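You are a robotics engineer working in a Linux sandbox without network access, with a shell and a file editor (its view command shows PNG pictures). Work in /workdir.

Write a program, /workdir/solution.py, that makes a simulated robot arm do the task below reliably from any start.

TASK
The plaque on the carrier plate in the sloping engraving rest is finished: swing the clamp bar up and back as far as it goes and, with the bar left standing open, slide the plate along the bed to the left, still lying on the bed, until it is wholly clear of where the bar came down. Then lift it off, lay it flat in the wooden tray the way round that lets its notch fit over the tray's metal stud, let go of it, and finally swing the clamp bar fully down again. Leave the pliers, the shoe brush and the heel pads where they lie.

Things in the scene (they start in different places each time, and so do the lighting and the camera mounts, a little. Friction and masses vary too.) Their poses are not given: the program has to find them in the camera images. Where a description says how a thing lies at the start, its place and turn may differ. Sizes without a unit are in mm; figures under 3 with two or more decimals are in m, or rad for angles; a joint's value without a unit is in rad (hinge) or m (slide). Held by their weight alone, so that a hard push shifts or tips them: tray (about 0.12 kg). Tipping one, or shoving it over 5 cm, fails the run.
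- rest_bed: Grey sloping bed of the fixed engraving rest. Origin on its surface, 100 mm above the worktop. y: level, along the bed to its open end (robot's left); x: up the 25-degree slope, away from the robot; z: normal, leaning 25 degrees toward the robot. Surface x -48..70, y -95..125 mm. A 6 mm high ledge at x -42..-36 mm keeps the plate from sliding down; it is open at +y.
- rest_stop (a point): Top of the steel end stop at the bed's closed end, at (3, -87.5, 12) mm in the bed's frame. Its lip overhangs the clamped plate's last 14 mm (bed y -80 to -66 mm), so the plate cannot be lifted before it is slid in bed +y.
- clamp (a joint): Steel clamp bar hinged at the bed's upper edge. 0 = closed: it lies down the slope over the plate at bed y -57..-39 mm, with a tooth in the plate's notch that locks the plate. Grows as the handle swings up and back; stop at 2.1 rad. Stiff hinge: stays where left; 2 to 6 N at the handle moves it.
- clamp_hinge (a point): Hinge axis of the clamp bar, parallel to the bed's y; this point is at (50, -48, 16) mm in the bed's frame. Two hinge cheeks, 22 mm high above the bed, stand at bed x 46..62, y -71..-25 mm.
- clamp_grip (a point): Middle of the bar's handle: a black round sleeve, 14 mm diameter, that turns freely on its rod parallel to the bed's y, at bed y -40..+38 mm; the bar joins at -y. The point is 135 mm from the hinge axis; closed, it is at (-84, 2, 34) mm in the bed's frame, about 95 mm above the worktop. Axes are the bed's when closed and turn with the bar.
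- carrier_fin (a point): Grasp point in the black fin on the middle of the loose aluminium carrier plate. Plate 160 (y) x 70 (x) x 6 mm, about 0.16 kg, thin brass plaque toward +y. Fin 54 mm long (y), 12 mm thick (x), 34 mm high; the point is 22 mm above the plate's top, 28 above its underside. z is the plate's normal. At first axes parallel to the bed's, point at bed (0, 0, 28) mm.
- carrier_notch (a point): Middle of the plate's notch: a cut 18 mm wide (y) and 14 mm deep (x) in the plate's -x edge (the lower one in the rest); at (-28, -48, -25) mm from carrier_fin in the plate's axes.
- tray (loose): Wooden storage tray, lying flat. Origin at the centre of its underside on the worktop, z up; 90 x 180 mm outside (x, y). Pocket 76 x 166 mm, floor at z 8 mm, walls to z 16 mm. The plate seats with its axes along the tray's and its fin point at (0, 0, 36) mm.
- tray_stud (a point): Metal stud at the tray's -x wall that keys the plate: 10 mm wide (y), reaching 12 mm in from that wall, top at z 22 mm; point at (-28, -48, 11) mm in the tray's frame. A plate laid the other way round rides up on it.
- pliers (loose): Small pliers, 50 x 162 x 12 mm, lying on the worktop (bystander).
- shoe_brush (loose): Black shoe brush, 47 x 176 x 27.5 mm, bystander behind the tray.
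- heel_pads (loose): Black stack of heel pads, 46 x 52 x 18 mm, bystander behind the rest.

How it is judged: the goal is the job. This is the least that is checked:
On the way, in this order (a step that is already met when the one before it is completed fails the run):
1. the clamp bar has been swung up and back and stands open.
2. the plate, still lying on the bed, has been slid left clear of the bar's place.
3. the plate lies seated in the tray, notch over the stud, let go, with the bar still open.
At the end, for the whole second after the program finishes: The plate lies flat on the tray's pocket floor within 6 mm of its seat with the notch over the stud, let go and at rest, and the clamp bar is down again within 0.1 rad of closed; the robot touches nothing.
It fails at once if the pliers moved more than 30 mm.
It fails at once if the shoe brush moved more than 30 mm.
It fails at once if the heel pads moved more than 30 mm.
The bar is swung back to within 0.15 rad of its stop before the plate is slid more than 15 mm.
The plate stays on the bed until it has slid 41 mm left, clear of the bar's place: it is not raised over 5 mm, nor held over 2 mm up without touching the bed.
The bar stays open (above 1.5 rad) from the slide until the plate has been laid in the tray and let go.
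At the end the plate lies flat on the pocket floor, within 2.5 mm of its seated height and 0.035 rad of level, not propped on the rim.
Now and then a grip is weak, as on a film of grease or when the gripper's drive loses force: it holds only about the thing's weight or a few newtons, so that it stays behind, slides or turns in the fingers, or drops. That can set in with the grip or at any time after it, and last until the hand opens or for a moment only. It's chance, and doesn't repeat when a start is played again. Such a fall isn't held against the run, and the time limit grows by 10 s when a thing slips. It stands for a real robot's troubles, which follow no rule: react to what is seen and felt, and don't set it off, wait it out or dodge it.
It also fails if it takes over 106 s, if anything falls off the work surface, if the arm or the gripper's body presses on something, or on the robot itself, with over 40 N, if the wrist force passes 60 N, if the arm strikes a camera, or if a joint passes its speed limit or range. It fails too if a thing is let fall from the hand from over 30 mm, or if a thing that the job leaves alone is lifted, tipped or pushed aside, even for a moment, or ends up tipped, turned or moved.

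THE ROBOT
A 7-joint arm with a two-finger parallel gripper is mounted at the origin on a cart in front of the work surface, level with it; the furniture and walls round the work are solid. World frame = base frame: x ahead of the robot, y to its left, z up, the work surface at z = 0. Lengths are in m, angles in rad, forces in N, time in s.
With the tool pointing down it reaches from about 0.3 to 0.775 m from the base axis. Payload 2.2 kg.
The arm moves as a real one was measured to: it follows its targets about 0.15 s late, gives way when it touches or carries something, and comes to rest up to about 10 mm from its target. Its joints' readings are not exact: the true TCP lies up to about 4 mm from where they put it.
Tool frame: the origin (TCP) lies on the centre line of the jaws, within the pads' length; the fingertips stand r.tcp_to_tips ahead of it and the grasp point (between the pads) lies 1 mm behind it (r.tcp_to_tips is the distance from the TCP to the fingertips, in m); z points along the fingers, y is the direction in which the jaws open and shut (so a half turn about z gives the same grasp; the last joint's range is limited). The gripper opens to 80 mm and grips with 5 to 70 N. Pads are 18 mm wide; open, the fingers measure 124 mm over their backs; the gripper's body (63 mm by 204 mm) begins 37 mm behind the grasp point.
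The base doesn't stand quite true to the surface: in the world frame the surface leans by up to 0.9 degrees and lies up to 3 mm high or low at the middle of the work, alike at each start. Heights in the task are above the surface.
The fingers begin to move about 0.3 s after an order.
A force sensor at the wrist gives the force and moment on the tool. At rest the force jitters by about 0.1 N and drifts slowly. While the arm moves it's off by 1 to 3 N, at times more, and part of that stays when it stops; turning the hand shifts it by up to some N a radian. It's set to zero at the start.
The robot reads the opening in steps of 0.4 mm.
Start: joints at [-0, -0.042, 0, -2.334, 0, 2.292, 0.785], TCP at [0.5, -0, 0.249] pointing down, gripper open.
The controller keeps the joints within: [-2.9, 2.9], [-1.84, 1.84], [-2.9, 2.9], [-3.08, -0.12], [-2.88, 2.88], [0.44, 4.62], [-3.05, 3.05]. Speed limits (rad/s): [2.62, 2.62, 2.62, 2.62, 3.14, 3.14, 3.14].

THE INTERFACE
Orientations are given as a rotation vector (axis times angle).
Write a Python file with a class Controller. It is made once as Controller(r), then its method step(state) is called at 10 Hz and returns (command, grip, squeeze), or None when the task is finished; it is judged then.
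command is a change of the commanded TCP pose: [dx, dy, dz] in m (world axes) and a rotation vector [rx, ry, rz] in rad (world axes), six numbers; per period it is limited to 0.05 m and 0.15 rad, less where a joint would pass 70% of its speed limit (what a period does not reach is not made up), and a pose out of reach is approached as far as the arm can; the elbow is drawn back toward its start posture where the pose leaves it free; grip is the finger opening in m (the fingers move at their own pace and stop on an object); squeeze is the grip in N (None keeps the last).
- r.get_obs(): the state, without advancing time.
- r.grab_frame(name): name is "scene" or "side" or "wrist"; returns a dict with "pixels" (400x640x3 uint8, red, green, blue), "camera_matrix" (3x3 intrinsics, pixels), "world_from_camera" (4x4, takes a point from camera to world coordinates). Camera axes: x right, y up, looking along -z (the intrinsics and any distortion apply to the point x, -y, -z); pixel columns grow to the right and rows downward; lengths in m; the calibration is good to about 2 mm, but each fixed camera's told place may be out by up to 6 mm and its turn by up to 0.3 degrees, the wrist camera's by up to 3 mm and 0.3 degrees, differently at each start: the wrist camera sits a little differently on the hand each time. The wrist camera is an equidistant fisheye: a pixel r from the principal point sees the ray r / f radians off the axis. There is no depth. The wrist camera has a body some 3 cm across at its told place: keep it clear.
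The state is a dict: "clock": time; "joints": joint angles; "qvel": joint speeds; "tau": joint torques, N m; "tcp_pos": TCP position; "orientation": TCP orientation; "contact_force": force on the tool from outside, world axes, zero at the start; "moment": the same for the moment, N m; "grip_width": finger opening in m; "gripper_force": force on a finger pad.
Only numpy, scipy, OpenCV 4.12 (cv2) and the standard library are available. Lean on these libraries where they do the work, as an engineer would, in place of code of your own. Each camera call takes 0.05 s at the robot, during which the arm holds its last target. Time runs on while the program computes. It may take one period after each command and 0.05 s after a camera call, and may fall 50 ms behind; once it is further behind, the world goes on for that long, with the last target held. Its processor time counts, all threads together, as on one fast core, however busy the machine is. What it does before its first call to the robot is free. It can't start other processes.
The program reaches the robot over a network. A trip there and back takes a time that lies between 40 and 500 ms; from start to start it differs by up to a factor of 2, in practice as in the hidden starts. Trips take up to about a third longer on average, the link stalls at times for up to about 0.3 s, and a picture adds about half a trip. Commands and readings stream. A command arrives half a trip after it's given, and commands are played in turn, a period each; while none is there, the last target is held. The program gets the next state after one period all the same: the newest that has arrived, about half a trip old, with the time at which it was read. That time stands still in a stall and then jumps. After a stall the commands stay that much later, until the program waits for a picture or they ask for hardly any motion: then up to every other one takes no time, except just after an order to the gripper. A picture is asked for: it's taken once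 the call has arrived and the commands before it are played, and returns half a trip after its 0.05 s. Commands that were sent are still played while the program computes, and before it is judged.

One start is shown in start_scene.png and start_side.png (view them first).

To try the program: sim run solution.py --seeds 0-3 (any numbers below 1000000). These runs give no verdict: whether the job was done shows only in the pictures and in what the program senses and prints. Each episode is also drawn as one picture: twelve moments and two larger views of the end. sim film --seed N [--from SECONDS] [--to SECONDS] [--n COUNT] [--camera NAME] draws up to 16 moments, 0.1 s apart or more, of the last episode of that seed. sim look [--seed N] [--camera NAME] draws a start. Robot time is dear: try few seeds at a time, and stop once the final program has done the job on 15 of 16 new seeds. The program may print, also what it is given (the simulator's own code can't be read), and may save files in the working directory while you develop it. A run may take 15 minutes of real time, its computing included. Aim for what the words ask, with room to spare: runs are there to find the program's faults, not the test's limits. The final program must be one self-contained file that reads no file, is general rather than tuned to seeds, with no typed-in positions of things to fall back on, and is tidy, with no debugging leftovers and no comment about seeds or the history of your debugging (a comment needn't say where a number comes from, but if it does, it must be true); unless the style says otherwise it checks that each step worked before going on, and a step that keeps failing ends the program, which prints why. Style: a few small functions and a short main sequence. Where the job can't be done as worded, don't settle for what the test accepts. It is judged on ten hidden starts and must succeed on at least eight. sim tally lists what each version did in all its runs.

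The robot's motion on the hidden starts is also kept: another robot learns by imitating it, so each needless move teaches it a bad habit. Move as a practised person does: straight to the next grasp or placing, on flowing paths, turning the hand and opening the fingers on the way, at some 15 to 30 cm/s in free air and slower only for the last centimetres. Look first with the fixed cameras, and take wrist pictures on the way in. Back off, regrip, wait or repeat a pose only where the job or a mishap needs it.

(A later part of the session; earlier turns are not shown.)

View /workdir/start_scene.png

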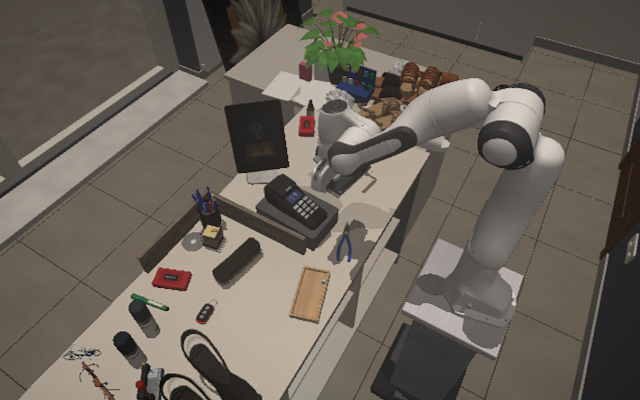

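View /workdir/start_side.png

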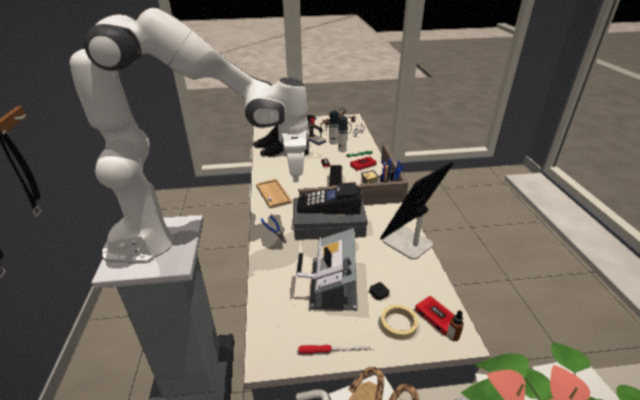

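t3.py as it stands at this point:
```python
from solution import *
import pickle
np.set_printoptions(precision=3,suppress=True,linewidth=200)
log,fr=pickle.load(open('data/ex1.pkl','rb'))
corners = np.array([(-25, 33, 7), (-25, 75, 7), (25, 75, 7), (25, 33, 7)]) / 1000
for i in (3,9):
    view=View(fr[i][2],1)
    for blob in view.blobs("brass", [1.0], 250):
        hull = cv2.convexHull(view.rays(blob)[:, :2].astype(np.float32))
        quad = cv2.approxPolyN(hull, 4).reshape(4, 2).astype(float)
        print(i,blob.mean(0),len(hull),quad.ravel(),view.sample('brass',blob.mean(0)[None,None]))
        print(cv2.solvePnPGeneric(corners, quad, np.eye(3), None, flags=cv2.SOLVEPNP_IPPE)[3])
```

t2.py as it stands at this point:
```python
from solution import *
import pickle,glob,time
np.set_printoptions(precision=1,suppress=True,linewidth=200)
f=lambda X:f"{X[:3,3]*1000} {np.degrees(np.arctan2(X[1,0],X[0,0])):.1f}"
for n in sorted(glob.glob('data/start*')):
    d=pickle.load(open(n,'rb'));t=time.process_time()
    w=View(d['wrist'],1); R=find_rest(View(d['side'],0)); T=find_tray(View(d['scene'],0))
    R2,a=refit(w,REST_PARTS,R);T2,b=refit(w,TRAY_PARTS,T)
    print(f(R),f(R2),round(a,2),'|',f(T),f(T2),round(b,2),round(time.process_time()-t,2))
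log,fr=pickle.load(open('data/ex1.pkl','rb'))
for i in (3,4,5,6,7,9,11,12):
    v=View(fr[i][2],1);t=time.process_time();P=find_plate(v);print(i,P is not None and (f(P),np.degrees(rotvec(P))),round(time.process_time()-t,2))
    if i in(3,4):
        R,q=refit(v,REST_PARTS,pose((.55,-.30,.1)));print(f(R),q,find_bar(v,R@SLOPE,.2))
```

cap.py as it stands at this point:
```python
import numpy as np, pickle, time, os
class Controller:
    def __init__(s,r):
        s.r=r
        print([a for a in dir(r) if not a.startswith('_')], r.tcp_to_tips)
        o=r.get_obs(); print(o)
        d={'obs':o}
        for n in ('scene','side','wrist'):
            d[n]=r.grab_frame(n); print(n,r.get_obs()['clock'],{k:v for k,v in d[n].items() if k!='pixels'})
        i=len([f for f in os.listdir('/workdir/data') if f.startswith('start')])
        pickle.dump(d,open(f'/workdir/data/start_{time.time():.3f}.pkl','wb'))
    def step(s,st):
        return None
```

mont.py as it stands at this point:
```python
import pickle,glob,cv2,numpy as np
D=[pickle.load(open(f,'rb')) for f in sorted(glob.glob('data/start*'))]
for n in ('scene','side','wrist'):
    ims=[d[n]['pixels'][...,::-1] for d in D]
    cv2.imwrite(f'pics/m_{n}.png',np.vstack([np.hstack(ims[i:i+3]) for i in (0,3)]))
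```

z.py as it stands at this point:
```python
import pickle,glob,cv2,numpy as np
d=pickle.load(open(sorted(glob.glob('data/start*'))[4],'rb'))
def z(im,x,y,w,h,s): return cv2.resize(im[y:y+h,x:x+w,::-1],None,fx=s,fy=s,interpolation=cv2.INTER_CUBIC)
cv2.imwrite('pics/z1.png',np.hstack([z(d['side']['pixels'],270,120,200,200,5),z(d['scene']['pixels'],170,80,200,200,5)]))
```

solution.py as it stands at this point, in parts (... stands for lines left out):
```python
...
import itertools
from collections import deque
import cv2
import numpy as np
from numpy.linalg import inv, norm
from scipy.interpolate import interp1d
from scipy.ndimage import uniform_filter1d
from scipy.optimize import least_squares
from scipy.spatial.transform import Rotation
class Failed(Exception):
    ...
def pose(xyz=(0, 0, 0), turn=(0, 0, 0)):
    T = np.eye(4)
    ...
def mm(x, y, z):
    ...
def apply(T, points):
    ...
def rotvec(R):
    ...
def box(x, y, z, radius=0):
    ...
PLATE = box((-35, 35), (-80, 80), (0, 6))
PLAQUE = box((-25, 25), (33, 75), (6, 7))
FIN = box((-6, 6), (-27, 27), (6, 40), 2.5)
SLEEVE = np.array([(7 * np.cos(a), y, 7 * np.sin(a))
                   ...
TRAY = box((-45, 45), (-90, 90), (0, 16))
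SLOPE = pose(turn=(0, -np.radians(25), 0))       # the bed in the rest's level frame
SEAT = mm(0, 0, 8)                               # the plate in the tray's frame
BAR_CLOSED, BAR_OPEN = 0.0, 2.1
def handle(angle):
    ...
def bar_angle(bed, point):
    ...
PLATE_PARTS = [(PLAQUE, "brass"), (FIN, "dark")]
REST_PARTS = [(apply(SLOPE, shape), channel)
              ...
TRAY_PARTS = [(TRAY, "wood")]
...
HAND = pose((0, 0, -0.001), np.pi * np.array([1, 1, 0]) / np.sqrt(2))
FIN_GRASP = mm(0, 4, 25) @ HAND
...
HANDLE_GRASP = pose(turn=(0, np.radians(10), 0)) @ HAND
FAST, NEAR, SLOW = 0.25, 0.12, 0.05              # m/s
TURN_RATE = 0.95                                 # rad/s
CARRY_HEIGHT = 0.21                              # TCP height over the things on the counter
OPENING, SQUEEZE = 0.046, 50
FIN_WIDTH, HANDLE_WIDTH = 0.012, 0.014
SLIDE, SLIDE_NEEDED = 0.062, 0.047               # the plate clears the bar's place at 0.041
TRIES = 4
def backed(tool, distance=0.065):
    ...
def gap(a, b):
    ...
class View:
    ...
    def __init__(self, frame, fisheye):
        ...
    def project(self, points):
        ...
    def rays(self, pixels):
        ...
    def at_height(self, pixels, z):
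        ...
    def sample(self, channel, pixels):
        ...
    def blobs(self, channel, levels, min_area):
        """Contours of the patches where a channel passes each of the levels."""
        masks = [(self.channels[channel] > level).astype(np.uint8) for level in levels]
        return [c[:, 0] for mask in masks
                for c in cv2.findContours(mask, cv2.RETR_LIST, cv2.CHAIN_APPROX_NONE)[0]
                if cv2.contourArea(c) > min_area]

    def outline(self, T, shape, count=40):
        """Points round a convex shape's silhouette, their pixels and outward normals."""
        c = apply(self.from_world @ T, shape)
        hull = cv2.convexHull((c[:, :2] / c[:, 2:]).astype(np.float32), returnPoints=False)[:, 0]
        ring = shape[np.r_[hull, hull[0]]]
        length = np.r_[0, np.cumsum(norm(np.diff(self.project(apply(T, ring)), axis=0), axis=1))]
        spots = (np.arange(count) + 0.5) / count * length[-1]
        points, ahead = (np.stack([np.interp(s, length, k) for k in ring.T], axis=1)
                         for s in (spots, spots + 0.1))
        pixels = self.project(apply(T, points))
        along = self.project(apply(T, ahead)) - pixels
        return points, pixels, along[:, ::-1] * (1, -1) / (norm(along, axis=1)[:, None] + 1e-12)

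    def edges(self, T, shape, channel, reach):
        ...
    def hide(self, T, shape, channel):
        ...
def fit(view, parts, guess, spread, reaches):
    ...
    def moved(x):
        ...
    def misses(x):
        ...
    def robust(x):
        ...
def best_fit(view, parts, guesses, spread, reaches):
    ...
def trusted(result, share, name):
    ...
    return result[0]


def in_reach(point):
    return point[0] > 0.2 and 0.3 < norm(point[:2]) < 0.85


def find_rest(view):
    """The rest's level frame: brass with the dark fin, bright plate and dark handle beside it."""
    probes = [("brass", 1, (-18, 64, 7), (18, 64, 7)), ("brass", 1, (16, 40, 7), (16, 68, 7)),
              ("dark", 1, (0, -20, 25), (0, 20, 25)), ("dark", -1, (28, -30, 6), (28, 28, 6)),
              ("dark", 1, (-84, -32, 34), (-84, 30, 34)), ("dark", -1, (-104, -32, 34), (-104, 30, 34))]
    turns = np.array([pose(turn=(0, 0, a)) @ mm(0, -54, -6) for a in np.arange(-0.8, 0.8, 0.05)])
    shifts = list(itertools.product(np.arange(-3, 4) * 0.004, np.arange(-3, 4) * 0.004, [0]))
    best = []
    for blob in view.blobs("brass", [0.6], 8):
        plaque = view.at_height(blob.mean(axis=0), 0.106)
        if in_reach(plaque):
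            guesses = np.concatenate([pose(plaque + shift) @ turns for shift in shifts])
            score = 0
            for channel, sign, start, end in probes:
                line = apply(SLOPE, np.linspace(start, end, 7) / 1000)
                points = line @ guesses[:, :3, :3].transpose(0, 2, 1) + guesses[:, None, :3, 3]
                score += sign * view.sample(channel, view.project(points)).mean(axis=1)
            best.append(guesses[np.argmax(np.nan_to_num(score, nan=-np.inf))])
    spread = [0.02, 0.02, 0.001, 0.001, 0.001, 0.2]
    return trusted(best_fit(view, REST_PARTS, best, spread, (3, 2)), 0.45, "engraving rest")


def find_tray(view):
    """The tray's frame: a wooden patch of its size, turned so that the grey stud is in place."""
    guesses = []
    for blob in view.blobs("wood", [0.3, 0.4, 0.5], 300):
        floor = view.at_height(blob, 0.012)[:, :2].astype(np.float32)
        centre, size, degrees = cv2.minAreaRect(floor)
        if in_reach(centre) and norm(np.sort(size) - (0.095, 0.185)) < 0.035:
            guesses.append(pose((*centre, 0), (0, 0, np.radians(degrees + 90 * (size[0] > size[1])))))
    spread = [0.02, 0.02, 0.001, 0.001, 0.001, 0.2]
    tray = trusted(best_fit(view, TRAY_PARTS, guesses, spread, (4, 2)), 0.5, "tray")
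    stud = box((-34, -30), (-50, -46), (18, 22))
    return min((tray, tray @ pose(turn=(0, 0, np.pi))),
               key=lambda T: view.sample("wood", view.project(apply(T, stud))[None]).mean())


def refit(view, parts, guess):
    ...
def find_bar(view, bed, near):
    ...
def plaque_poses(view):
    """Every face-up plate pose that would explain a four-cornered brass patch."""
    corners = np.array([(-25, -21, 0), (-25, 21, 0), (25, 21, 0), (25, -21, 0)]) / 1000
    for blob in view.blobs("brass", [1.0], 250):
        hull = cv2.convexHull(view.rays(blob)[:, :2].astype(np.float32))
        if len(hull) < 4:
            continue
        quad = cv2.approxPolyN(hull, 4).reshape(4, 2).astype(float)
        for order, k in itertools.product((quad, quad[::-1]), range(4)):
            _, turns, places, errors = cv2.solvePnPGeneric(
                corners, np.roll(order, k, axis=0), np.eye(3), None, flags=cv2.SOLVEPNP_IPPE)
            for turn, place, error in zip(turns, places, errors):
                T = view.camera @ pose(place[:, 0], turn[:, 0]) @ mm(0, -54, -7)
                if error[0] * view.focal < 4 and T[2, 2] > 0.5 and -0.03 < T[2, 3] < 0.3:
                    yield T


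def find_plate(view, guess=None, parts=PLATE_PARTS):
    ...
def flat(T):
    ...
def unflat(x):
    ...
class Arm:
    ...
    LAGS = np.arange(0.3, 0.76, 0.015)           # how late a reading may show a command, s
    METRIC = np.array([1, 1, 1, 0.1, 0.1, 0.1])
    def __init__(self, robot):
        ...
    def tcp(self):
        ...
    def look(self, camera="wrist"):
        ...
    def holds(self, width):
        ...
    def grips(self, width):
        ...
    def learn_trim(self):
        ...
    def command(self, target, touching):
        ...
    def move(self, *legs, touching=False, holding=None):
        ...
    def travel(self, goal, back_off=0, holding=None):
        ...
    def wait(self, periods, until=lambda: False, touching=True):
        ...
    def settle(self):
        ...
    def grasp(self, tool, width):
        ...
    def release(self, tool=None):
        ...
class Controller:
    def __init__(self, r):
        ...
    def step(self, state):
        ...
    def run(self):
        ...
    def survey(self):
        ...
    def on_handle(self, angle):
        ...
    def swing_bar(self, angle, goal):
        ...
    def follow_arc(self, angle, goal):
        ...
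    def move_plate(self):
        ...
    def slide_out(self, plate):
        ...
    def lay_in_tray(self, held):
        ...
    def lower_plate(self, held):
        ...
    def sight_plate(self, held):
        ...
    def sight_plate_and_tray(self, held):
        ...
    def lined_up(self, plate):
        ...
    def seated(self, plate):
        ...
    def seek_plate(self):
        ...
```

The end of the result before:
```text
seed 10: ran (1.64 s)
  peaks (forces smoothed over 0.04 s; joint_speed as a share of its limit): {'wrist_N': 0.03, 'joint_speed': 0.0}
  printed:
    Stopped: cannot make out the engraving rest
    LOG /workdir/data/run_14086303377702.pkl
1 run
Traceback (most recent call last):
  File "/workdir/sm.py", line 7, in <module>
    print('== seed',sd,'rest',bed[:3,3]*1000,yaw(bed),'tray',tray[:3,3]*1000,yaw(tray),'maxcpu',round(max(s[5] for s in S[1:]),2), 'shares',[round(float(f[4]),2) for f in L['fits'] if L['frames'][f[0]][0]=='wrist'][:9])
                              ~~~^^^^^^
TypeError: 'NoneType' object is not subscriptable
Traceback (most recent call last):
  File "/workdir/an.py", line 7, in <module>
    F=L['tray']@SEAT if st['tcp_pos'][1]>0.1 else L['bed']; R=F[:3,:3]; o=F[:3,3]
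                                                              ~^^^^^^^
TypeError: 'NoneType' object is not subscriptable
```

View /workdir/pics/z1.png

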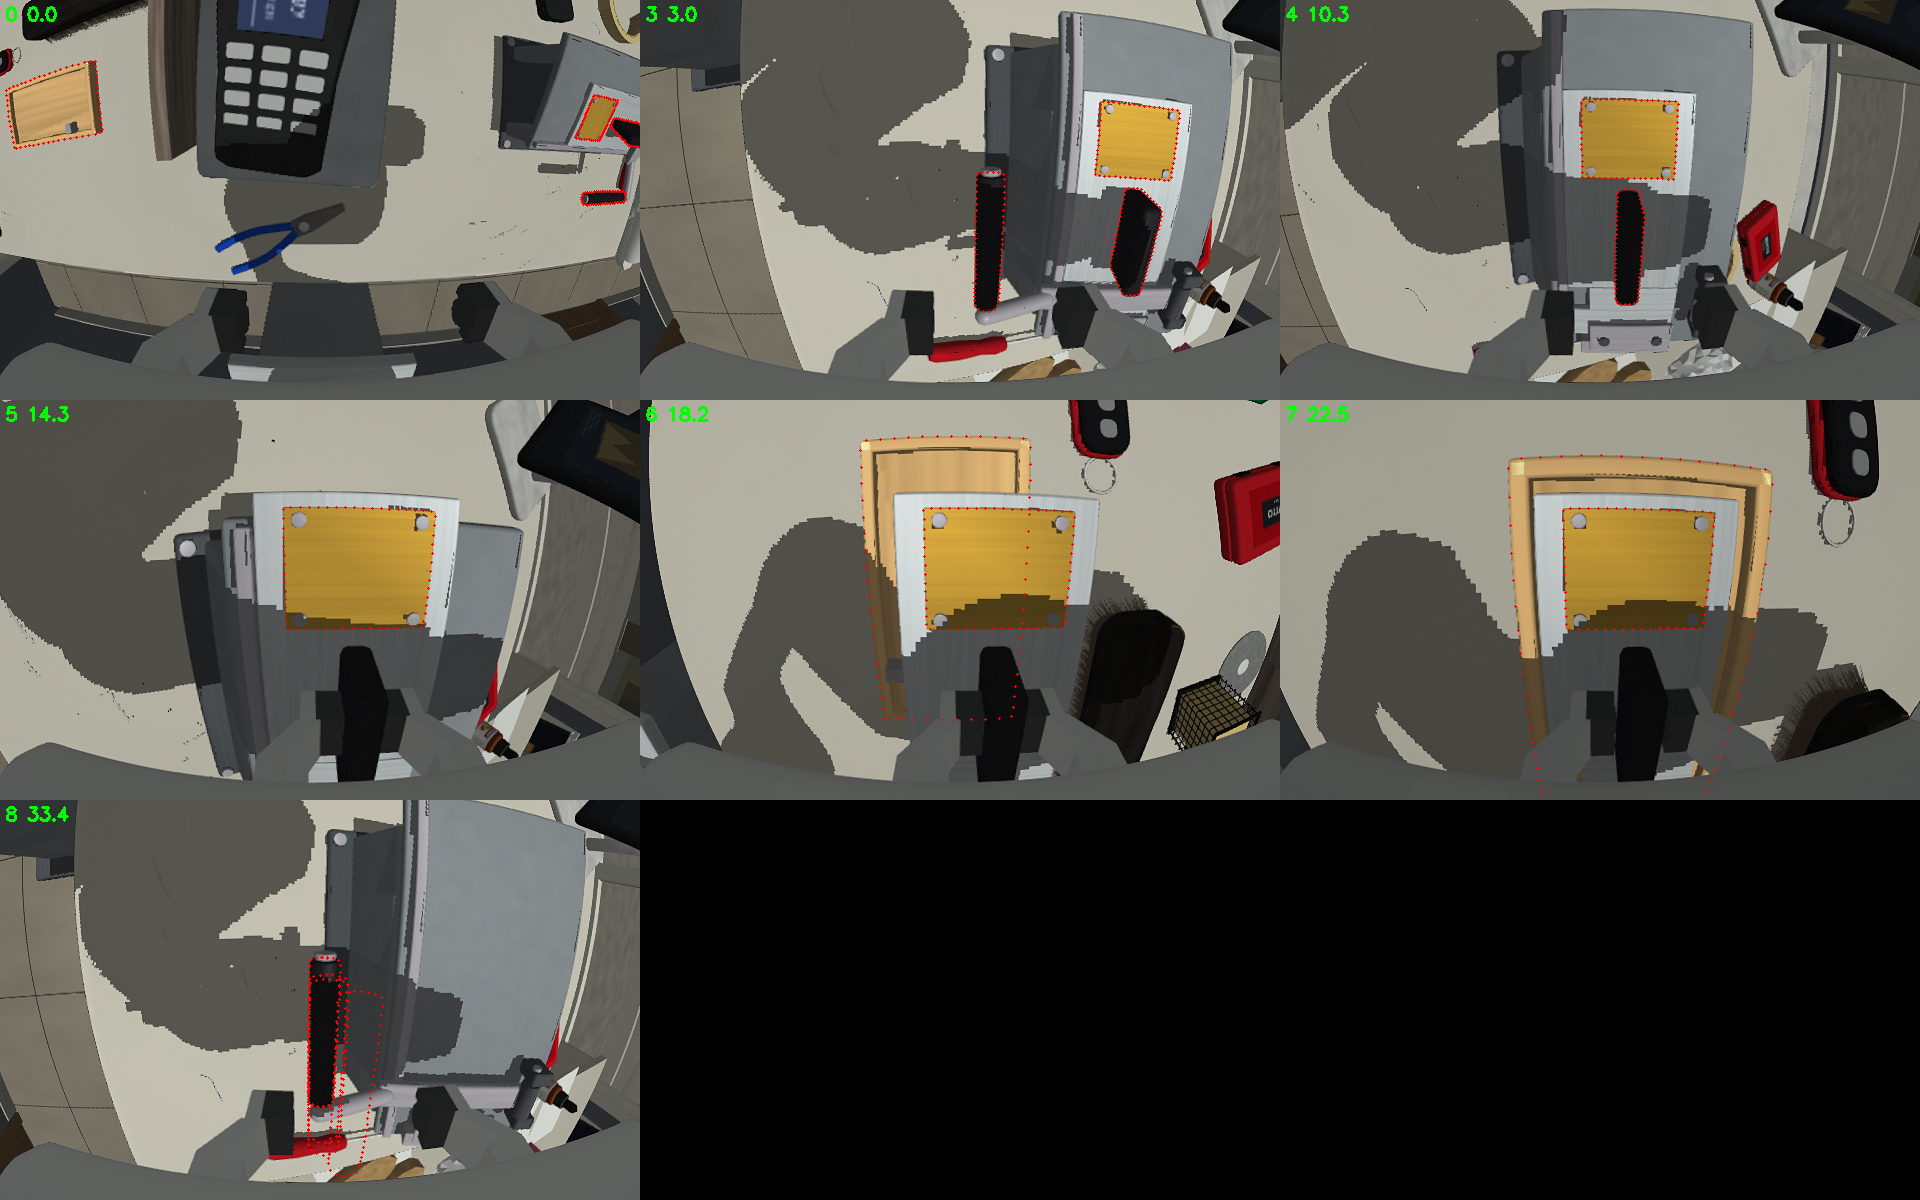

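```bash
cd /workdir; cat > t3.py <<'E'
from solution import *
import pickle
np.set_printoptions(precision=3,suppress=True,linewidth=200)
L=pickle.load(open('data/s10.pkl','rb'));f=L['frames'][0][1];v=View(f,0)
for x in L['fits']: print(x[3][:3,3],x[4])
a=f['pixels'][190:340,260:420,::-1];b=cv2.cvtColor(np.clip(v.channels['brass'][190:340,260:420]*200,0,255).astype(np.uint8),8)
print(v.channels['brass'][200:280,300:380].max())
cv2.imwrite('pics/z2.png',cv2.resize(np.hstack([a,b]),None,fx=5,fy=5,interpolation=2))
E
python3 t3.py
```

View /workdir/pics/z2.png

```text
0.60041547
```

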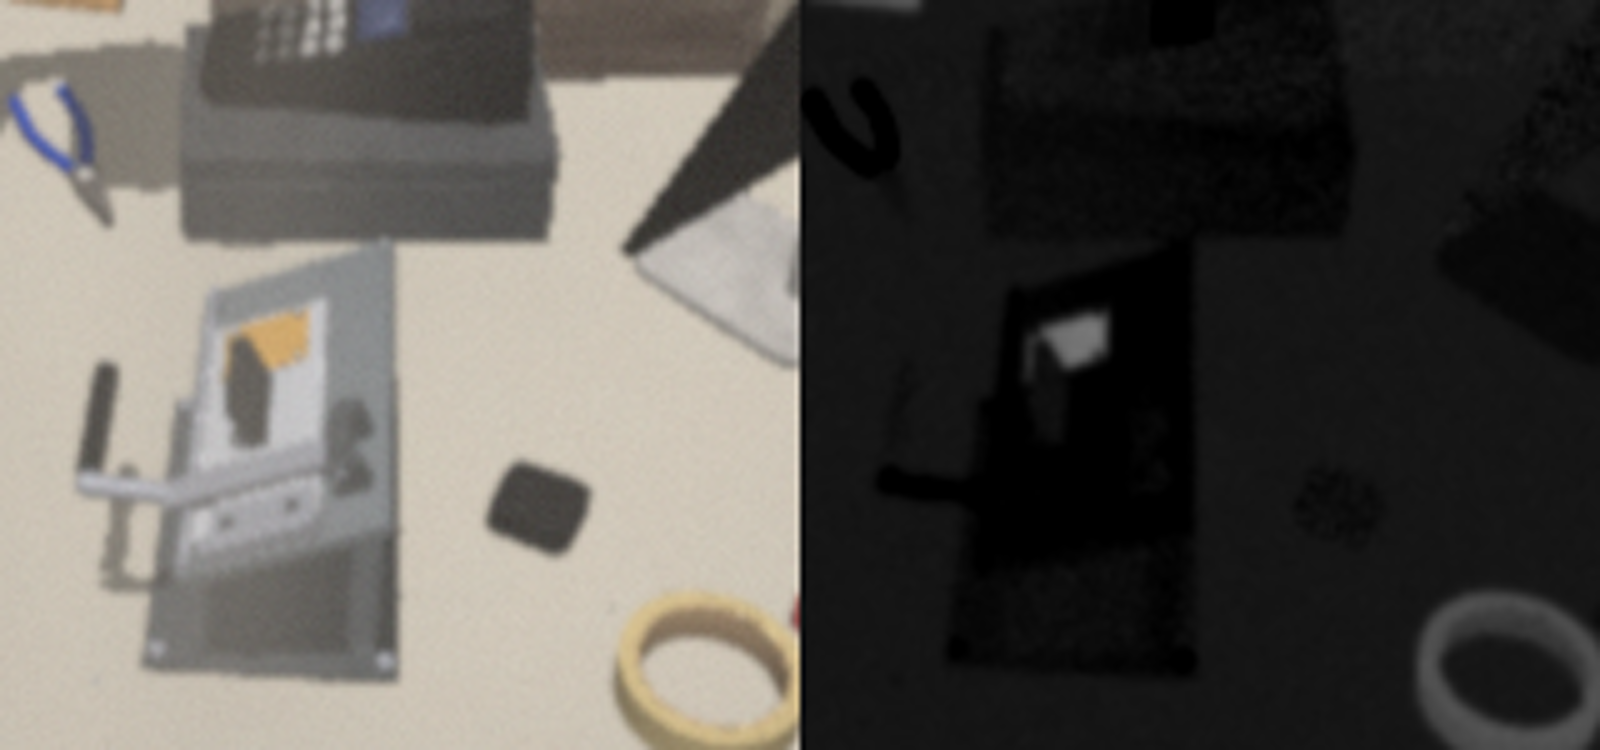

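```bash
cd /workdir; sed -i '/print/d' cap.py; python3 - <<'E'
s=open('cap.py').read()
s=s.replace("        d={'obs':o}\n        for n in ('scene','side','wrist'):\n","        d={n:r.grab_frame(n) for n in ('scene','side','wrist')}\n")
open('cap.py','w').write(s)
E
cat cap.py; sim run cap.py --seeds 10-33 | grep -c ran; cat > mont.py <<'E'
import pickle,glob,cv2,numpy as np
D=[pickle.load(open(f,'rb')) for f in sorted(glob.glob('data/start*'))][8:]
for n in ('scene','side','wrist'):
    ims=[cv2.resize(d[n]['pixels'][...,::-1],None,fx=.5,fy=.5,interpolation=3) for d in D]
    cv2.imwrite(f'pics/m_{n}.png',np.vstack([np.hstack(ims[i:i+6]) for i in range(0,24,6)]))
cv2.imwrite('pics/z1.png',np.vstack([cv2.imread(f'pics/m_{n}.png') for n in ('scene','side')]))
E
python3 mont.py
```

View /workdir/pics/z1.png

View /workdir/pics/m_wrist.png

```text
import numpy as np, pickle, time, os
class Controller:
    def __init__(s,r):
        s.r=r
        d={n:r.grab_frame(n) for n in ('scene','side','wrist')}
        i=len([f for f in os.listdir('/workdir/data') if f.startswith('start')])
        pickle.dump(d,open(f'/workdir/data/start_{time.time():.3f}.pkl','wb'))
    def step(s,st):
        return None
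24
```

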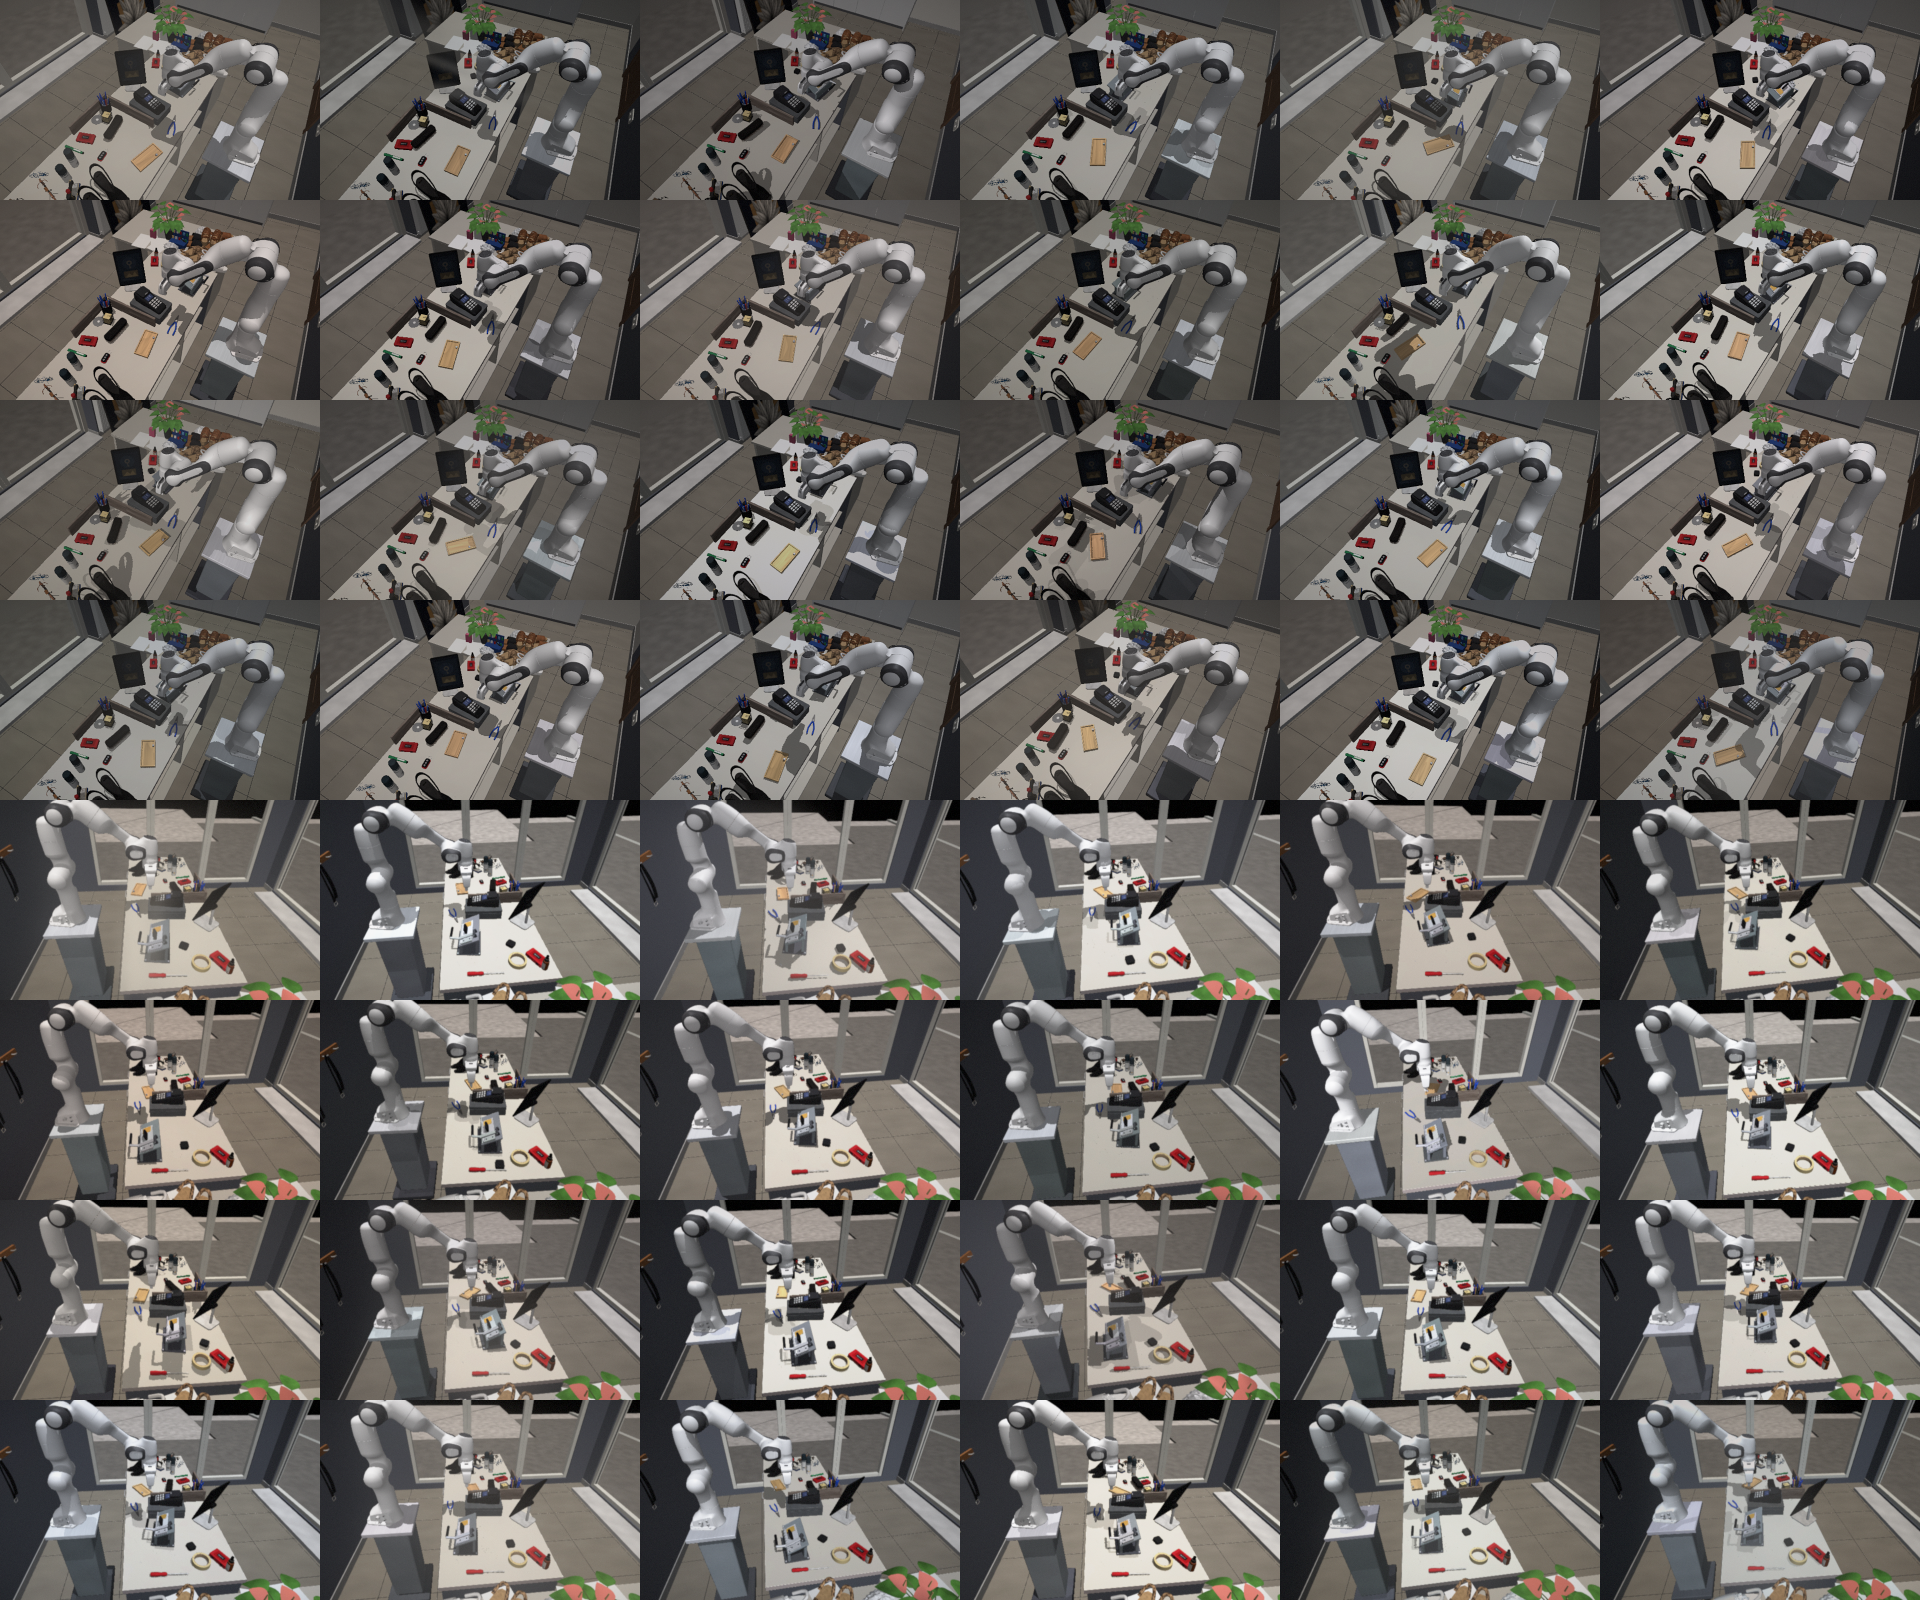

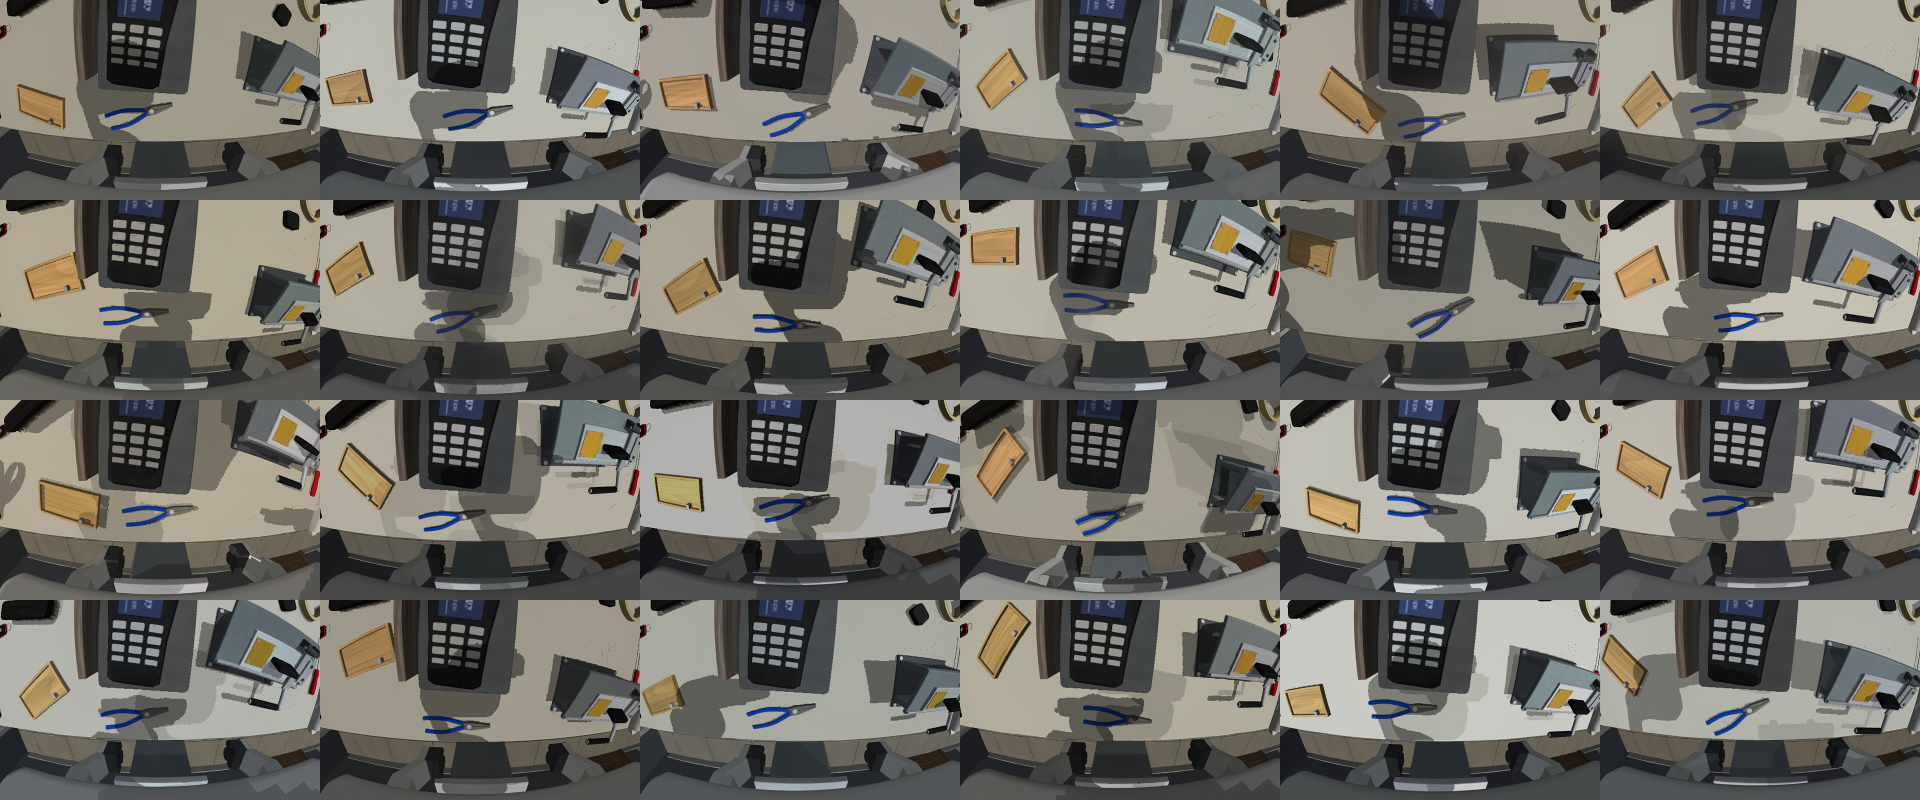

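```bash
cd /workdir; python3 - <<'E'
s=open('solution.py').read()
def rep(a,b):
    global s
    assert s.count(a)==1,a
    s=s.replace(a,b)
a=s.index('    def blobs'); b=s.index('    def outline')
s=s[:a]+'''    def blobs(self, channel, min_area):
        """Contours of the patches that stand out in a channel.

        Haze and shade change how strongly they do, so several levels are tried."""
        found = {}
        for level in (0.2, 0.28, 0.38, 0.5, 0.7, 1.0):
            mask = (self.channels[channel] > level).astype(np.uint8)
            for contour in cv2.findContours(mask, cv2.RETR_LIST, cv2.CHAIN_APPROX_NONE)[0]:
                if min_area < cv2.contourArea(contour) < 100 * min_area:
                    found[tuple(np.array(cv2.boundingRect(contour)) // 6)] = contour[:, 0]
        return found.values()

'''+s[b:]
rep('view.blobs("brass", [0.6], 8)','view.blobs("brass", 12)')
rep('view.blobs("wood", [0.3, 0.4, 0.5], 300)','view.blobs("wood", 300)')
rep('view.blobs("brass", [1.0], 250)','view.blobs("brass", 400)')
a=s.index('    best = []'); b=s.index('def find_tray')
s=s[:a]+'''    plaques = [view.at_height(blob.mean(axis=0), 0.106) for blob in view.blobs("brass", 12)]
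    cells = {tuple(np.round(p[:2] / 0.005) + step) for p in plaques if in_reach(p)
             for step in itertools.product(range(-2, 3), repeat=2)}
    scores, guesses = [], []
    for x, y in cells:
        guesses.append(pose((0.005 * x, 0.005 * y, 0.106)) @ turns)
    spread = [0.02, 0.02, 0.001, 0.001, 0.001, 0.2]

'''+s[b:]
a=s.index('def find_rest'); b=s.index('def find_tray')
s=s[:a]+'''def find_rest(view):
    """The rest's level frame: brass with the dark fin, bright plate and dark handle beside it."""
    probes = [("brass", 1, (-18, 64, 7), (18, 64, 7)), ("brass", 1, (16, 40, 7), (16, 68, 7)),
              ("dark", 1, (0, -20, 25), (0, 20, 25)), ("dark", -1, (28, -30, 6), (28, 28, 6)),
              ("dark", 1, (-84, -32, 34), (-84, 30, 34)), ("dark", -1, (-104, -32, 34), (-104, 30, 34))]
    plaques = [view.at_height(blob.mean(axis=0), 0.106) for blob in view.blobs("brass", 12)]
    cells = {tuple(np.round(p[:2] / 0.005) + step) for p in plaques if in_reach(p)
             for step in itertools.product(range(-2, 3), repeat=2)}
    if not cells:
        raise Failed("cannot make out the engraving rest")
    places = np.c_[0.005 * np.array(sorted(cells)), np.full(len(cells), 0.106)]
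    guesses = []
    for yaw in np.arange(-0.7, 0.71, 0.05):
        turn, score = pose(turn=(0, 0, yaw)) @ mm(0, -54, -6), 0
        for channel, sign, start, end in probes:
            line = apply(turn @ SLOPE, np.linspace(start, end, 6) / 1000)
            score += sign * view.sample(channel, view.project(places[:, None] + line)).mean(axis=1)
        best = np.argmax(np.nan_to_num(score, nan=-np.inf))
        guesses.append((np.nan_to_num(score[best]), pose(places[best]) @ turn))
    leading = [T for _, T in sorted(guesses, key=lambda g: -g[0])[:6]]
    spread = [0.02, 0.02, 0.001, 0.001, 0.001, 0.2]
    return trusted(best_fit(view, REST_PARTS, leading, spread, (3, 2)), 0.45, "engraving rest")


'''+s[b:]
open('solution.py','w').write(s)
E
cat > t2.py <<'E'
import solution as S
from solution import *
import pickle,glob,time,sys
np.set_printoptions(precision=0,suppress=True,linewidth=200)
haze=float(sys.argv[1]); sh=[]
_t=S.trusted
def tr(r,s,n): sh.append(round(float(r[1]),2)); return _t(r,s,n)
S.trusted=tr
f=lambda X:f"{X[:3,3]*1000} {np.degrees(np.arctan2(X[1,0],X[0,0])):.0f}"
def V(fr,fe): return View({**fr,'pixels':(fr['pixels']*(1-haze)+haze*np.array([220,210,195])).astype(np.uint8)},fe)
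for n in sorted(glob.glob('data/start*')):
  try:
    d=pickle.load(open(n,'rb'));t=time.process_time();sh.clear()
    w=V(d['wrist'],1); R=find_rest(V(d['side'],0)); T=find_tray(V(d['scene'],0))
    R2,a=refit(w,REST_PARTS,R);T2,b=refit(w,TRAY_PARTS,T);t=time.process_time()-t;t2=time.process_time()
    P=find_plate(w)
    print(sh,f(R2),f(inv(R)@R2),round(a,2),'|',f(T2),f(inv(T)@T2),round(b,2),round(t,2),None if P is None else round(gap(P,R2)*1000),round(time.process_time()-t2,2))
  except Failed as e: print(n,e,sh)
E
python3 t2.py 0; echo; python3 t2.py 0.15 | awk '{print}' | cut -c1-130
```

```text
[0.74, 0.97] [ 595. -237.   96.] -11 [ 4. -0. -3.] -1 0.98 | [433. 408.  -7.] -46 [ 5.  4. -7.] -0 0.98 0.15 1 0.13
[0.75, 1.0] [ 577. -318.   97.] 2 [ 0.  1. -3.] -1 0.86 | [578. 369.  -7.] 2 [-1.  2. -7.] -0 1.0 0.15 3 0.24
[0.78, 0.97] [ 619. -245.   97.] -9 [-1. -9. -3.] -1 0.96 | [505. 347. -11.] -32 [  8.  -7. -11.] -0 1.0 0.15 1 0.21
[0.82, 1.0] [ 558. -215.   97.] 10 [-0.  7. -3.] -2 0.98 | [557. 343.  -8.] 4 [-1. -1. -8.] -0 1.0 0.17 2 0.25
[0.78, 0.95] [ 556. -297.   95.] -5 [ 6. -8. -5.] -1 0.97 | [561. 319. -12.] -24 [  0.   1. -12.] -1 1.0 0.13 4 0.17
[0.79, 1.0] [ 539. -255.   98.] -3 [-2. -8. -2.] -1 0.98 | [514. 361.  -9.] 32 [-3.  3. -9.] 0 1.0 0.14 3 0.14
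[0.86, 0.97] [ 543. -323.   94.] -9 [ 6.  1. -6.] -1 0.91 | [493. 417. -13.] -2 [  3.   3. -12.] -1 1.0 0.13 2 0.22
[0.84, 1.0] [ 563. -213.   97.] -6 [ 7. -2. -3.] -0 0.98 | [425. 230.  -9.] -20 [ 5. -1. -9.] 0 1.0 0.13 2 0.16
[0.83, 1.0] [ 517. -317.   94.] -8 [  4. -12.  -6.] -1 0.98 | [427. 350. -11.] -15 [ -2.  -1. -11.] 0 0.98 0.14 4 0.23
[0.63, 1.0] [ 486. -272.   97.] -7 [ 7. -2. -3.] -3 0.98 | [479. 387.  -9.] 4 [ 2.  6. -9.] -1 1.0 0.14 6 0.21
[0.8, 1.0] [ 506. -252.   97.] -11 [-1. -8. -3.] -1 0.97 | [466. 322. -11.] 1 [  5.  -0. -11.] -0 1.0 0.18 4 0.28
[0.79, 1.0] [ 608. -210.   98.] -5 [ 6. -3. -2.] -1 1.0 | [497. 333. -10.] 29 [  4.  -2. -10.] 0 1.0 0.17 1 0.17
[0.82, 1.0] [ 532. -212.   97.] 8 [ 3.  5. -3.] -2 0.98 | [441. 234.  -7.] -40 [ 4. -8. -7.] -0 0.98 0.18 2 0.16
[0.69, 1.0] [ 474. -225.   98.] -10 [ 1.  3. -2.] -2 0.95 | [437. 325.  -7.] 32 [ 5. -0. -7.] 1 1.0 0.17 4 0.12
[0.8, 1.0] [ 456. -343.   99.] -4 [ 6.  1. -1.] -2 0.97 | [505. 282.  -8.] 10 [ 0. -4. -8.] -0 0.85 0.18 6 0.26
[0.8, 0.97] [ 583. -296.   99.] -3 [-1.  2. -1.] -2 0.91 | [530. 374.  -9.] 18 [-1. -4. -9.] 0 1.0 0.14 1 0.1
[0.82, 0.97] [ 570. -222.   98.] -10 [ 4. -9. -2.] -1 0.98 | [477. 295.  -7.] 22 [ 1. -1. -7.] 0 1.0 0.14 2 0.13
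[0.75, 1.0] [ 589. -220.   96.] -10 [ 0.  1. -4.] -2 0.99 | [592. 338.  -9.] -6 [10.  1. -9.] -1 1.0 0.14 1 0.18
[0.73, 1.0] [ 509. -322.   97.] 0 [-1.  2. -3.] -3 0.93 | [583. 352.  -8.] -21 [-0.  7. -8.] -0 1.0 0.13 5 0.16
[0.69, 1.0] [ 532. -206.   97.] -9 [ 8.  8. -3.] -2 0.99 | [516. 327. -10.] 16 [-2. -0. -9.] 0 1.0 0.12 2 0.14
[0.85, 1.0] [ 612. -267.  100.] -9 [ 6.  1. -0.] -2 0.98 | [437. 244.  -8.] -14 [ 3. -2. -8.] -0 1.0 0.13 1 0.09
[0.94, 1.0] [ 595. -237.   95.] 4 [ 5. -6. -4.] 1 0.98 | [512. 312. -11.] -41 [ 10.   4. -11.] 0 1.0 0.13 2 0.22
[0.71, 1.0] [ 546. -330.   94.] 0 [ 6.  7. -6.] -2 0.87 | [470. 348. -12.] -8 [  4.   3. -12.] -0 1.0 0.15 4 0.28
[0.89, 1.0] [ 482. -335.   96.] -3 [  1. -12.  -4.] -0 0.98 | [543. 322.  -8.] 39 [13. -2. -8.] 0 0.98 0.13 5 0.19
[0.7, 0.97] [ 488. -297.   97.] 4 [-1.  3. -3.] -3 0.97 | [417. 304.  -9.] -15 [ 3. -7. -9.] -0 1.0 0.15 9 0.18
[0.85, 0.97] [ 589. -208.   96.] -4 [ 4. -5. -4.] 0 0.98 | [532. 319. -13.] -29 [  6.  -6. -13.] -1 1.0 0.18 2 0.09
[0.66, 1.0] [ 563. -213.   95.] -11 [ 5.  4. -5.] -2 0.97 | [465. 332. -11.] 29 [  6. -11. -11.] 0 1.0 0.14 2 0.15
[0.77, 1.0] [ 467. -287.   97.] -5 [ 1. -6. -3.] -1 0.98 | [570. 290.  -7.] 11 [-5.  8. -7.] 0 0.9 0.15 6 0.3
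[0.75, 1.0] [ 490. -343.   95.] 2 [-1. -9. -5.] 0 0.91 | [454. 424. -10.] 13 [-1.  1. -9.] 0 1.0 0.2 8 0.16
[0.81, 1.0] [ 564. -278.   98.] -1 [10.  2. -2.] -1 0.98 | [604. 307. -11.] 45 [  4.  -3. -11.] -0 1.0 0.14 4 0.23
[0.82, 0.97] [ 487. -283.   97.] -4 [ 0. -9. -3.] -2 0.98 | [439. 409. -10.] 4 [  7.   5. -10.] -1 1.0 0.21 8 0.19
[0.78, 1.0] [ 500. -241.   95.] -6 [ 5.  1. -5.] -2 0.98 | [551. 393. -11.] -41 [  4.  13. -11.] -0 0.98 0.19 4 0.18

[0.75, 0.97] [ 595. -237.   97.] -11 [ 4. -0. -3.] -1 0.98 | [434. 408.  -7.] -46 [ 5.  4. -7.] -0 0.98 0.15 0 0.11
[0.84, 1.0] [ 577. -318.   97.] 2 [ 0.  1. -2.] -0 0.85 | [578. 369.  -7.] 2 [-1.  2. -7.] -0 1.0 0.16 2 0.16
[0.86, 0.95] [ 619. -245.   97.] -9 [-1. -8. -2.] -1 0.98 | [505. 347. -11.] -32 [  9.  -7. -11.] -0 1.0 0.13 1 0.15
[0.86, 1.0] [ 558. -215.   97.] 10 [-0.  7. -3.] -2 0.98 | [557. 343.  -8.] 4 [-2. -1. -8.] -0 1.0 0.17 2 0.19
[0.86, 0.95] [ 556. -297.   95.] -5 [ 7. -8. -5.] -1 0.96 | [561. 318. -12.] -24 [  0.   1. -12.] -1 1.0 0.17 3 0.18
[0.83, 1.0] [ 539. -255.   98.] -3 [-2. -8. -2.] -0 0.98 | [515. 361.  -9.] 32 [-4.  3. -8.] 0 1.0 0.15 3 0.15
[0.86, 0.97] [ 544. -323.   94.] -9 [ 6.  1. -5.] -1 0.91 | [493. 417. -12.] -2 [  3.   2. -12.] -0 1.0 0.2 1 0.19
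[0.86, 1.0] [ 563. -213.   97.] -6 [ 7.  0. -3.] -1 0.98 | [425. 230.  -9.] -20 [ 5. -1. -9.] 0 1.0 0.14 2 0.12
[0.81, 1.0] [ 517. -317.   95.] -8 [  4. -11.  -5.] -0 0.98 | [427. 350. -11.] -15 [ -2.  -1. -10.] 0 0.98 0.13 3 0.2
[0.71, 1.0] [ 486. -271.   98.] -7 [ 7. -2. -2.] -2 0.98 | [479. 387.  -9.] 4 [ 2.  6. -8.] -0 1.0 0.14 4 0.19
[0.8, 1.0] [ 506. -251.   97.] -11 [-0. -8. -3.] -1 0.96 | [466. 322. -11.] 1 [  5.  -0. -11.] -0 1.0 0.13 3 0.13
[0.82, 0.97] [ 608. -210.   99.] -5 [ 6. -5. -1.] 0 1.0 | [497. 333. -10.] 29 [  4.  -2. -10.] 0 1.0 0.13 0 0.16
[0.89, 1.0] [ 533. -211.   97.] 8 [ 3.  5. -3.] -1 0.98 | [441. 234.  -7.] -40 [ 4. -7. -7.] 0 0.98 0.14 2 0.07
[0.73, 0.95] [ 475. -224.   98.] -10 [ 2.  3. -2.] -2 0.94 | [438. 325.  -7.] 32 [ 5. -0. -7.] 0 1.0 0.17 3 0.08
[0.84, 1.0] [ 456. -342.  100.] -3 [ 6.  2. -0.] -1 0.97 | [505. 282.  -8.] 10 [-0. -3. -8.] -0 0.85 0.14 4 0.18
[0.85, 0.97] [ 583. -296.   99.] -3 [-1.  2. -1.] -1 0.91 | [530. 374.  -9.] 18 [-1. -4. -9.] 0 1.0 0.13 0 0.1
[0.86, 0.95] [ 570. -222.   98.] -10 [ 4. -9. -1.] -1 0.98 | [477. 295.  -7.] 22 [ 1. -1. -7.] 0 1.0 0.14 1 0.17
[0.78, 1.0] [ 589. -220.   97.] -10 [ 0.  1. -3.] -1 1.0 | [592. 338.  -9.] -6 [10.  1. -9.] -1 1.0 0.16 1 0.18
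[0.76, 0.97] [ 509. -321.   98.] 0 [-1.  2. -2.] -2 0.93 | [583. 352.  -8.] -21 [-0.  7. -8.] -0 1.0 0.15 4 0.13
[0.72, 1.0] [ 532. -206.   97.] -9 [ 8.  8. -3.] -2 0.99 | [516. 327. -10.] 16 [-2. -0. -9.] 0 1.0 0.13 2 0.13
[0.88, 1.0] [ 612. -267.  100.] -9 [6. 1. 0.] -2 0.98 | [437. 244.  -8.] -14 [ 3. -2. -7.] -0 1.0 0.15 1 0.15
[0.93, 1.0] [ 595. -237.   96.] 4 [ 5. -6. -4.] 1 0.98 | [512. 312. -11.] -41 [ 10.   4. -10.] 0 1.0 0.14 2 0.14
[0.75, 1.0] [ 546. -330.   95.] 0 [ 6.  7. -5.] -1 0.87 | [470. 348. -11.] -8 [  4.   3. -11.] -0 1.0 0.19 3 0.27
[0.87, 1.0] [ 482. -335.   97.] -3 [  1. -11.  -3.] -0 0.98 | [543. 322.  -8.] 39 [13. -2. -8.] 0 0.98 0.19 1 0.18
[0.75, 1.0] [ 488. -296.   97.] 5 [-1.  2. -3.] -2 0.97 | [418. 304.  -9.] -15 [ 3. -7. -9.] -0 1.0 0.15 7 0.1
[0.83, 0.95] [ 589. -207.   96.] -4 [ 4. -5. -4.] 1 0.98 | [532. 319. -13.] -29 [  6.  -6. -12.] -0 1.0 0.2 1 0.17
[0.68, 0.95] [ 563. -213.   95.] -11 [ 5.  4. -5.] -2 0.98 | [465. 332. -11.] 29 [  6. -11. -11.] 0 1.0 0.22 1 0.15
[0.78, 1.0] [ 468. -286.   98.] -5 [ 1. -6. -2.] -1 0.98 | [570. 290.  -7.] 11 [-5.  8. -7.] 0 0.88 0.2 4 0.26
[0.82, 1.0] [ 490. -343.   95.] 2 [-1. -5. -5.] 0 0.91 | [454. 424.  -9.] 13 [-1.  1. -9.] 0 1.0 0.2 5 0.16
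[0.86, 0.97] [ 564. -277.   98.] -1 [10.  1. -2.] -1 0.98 | [604. 307. -11.] 45 [  3.  -2. -11.] 0 1.0 0.19 3 0.19
[0.78, 1.0] [ 488. -282.   97.] -4 [ 0. -9. -3.] -2 0.98 | [439. 408. -10.] 4 [ 7.  5. -9.] -1 1.0 0.2 5 0.15
[0.77, 0.97] [ 500. -241.   95.] -6 [ 5.  1. -4.] -1 0.98 | [551. 393. -11.] -41 [  4.  13. -11.] -0 0.98 0.18 3 0.13
```

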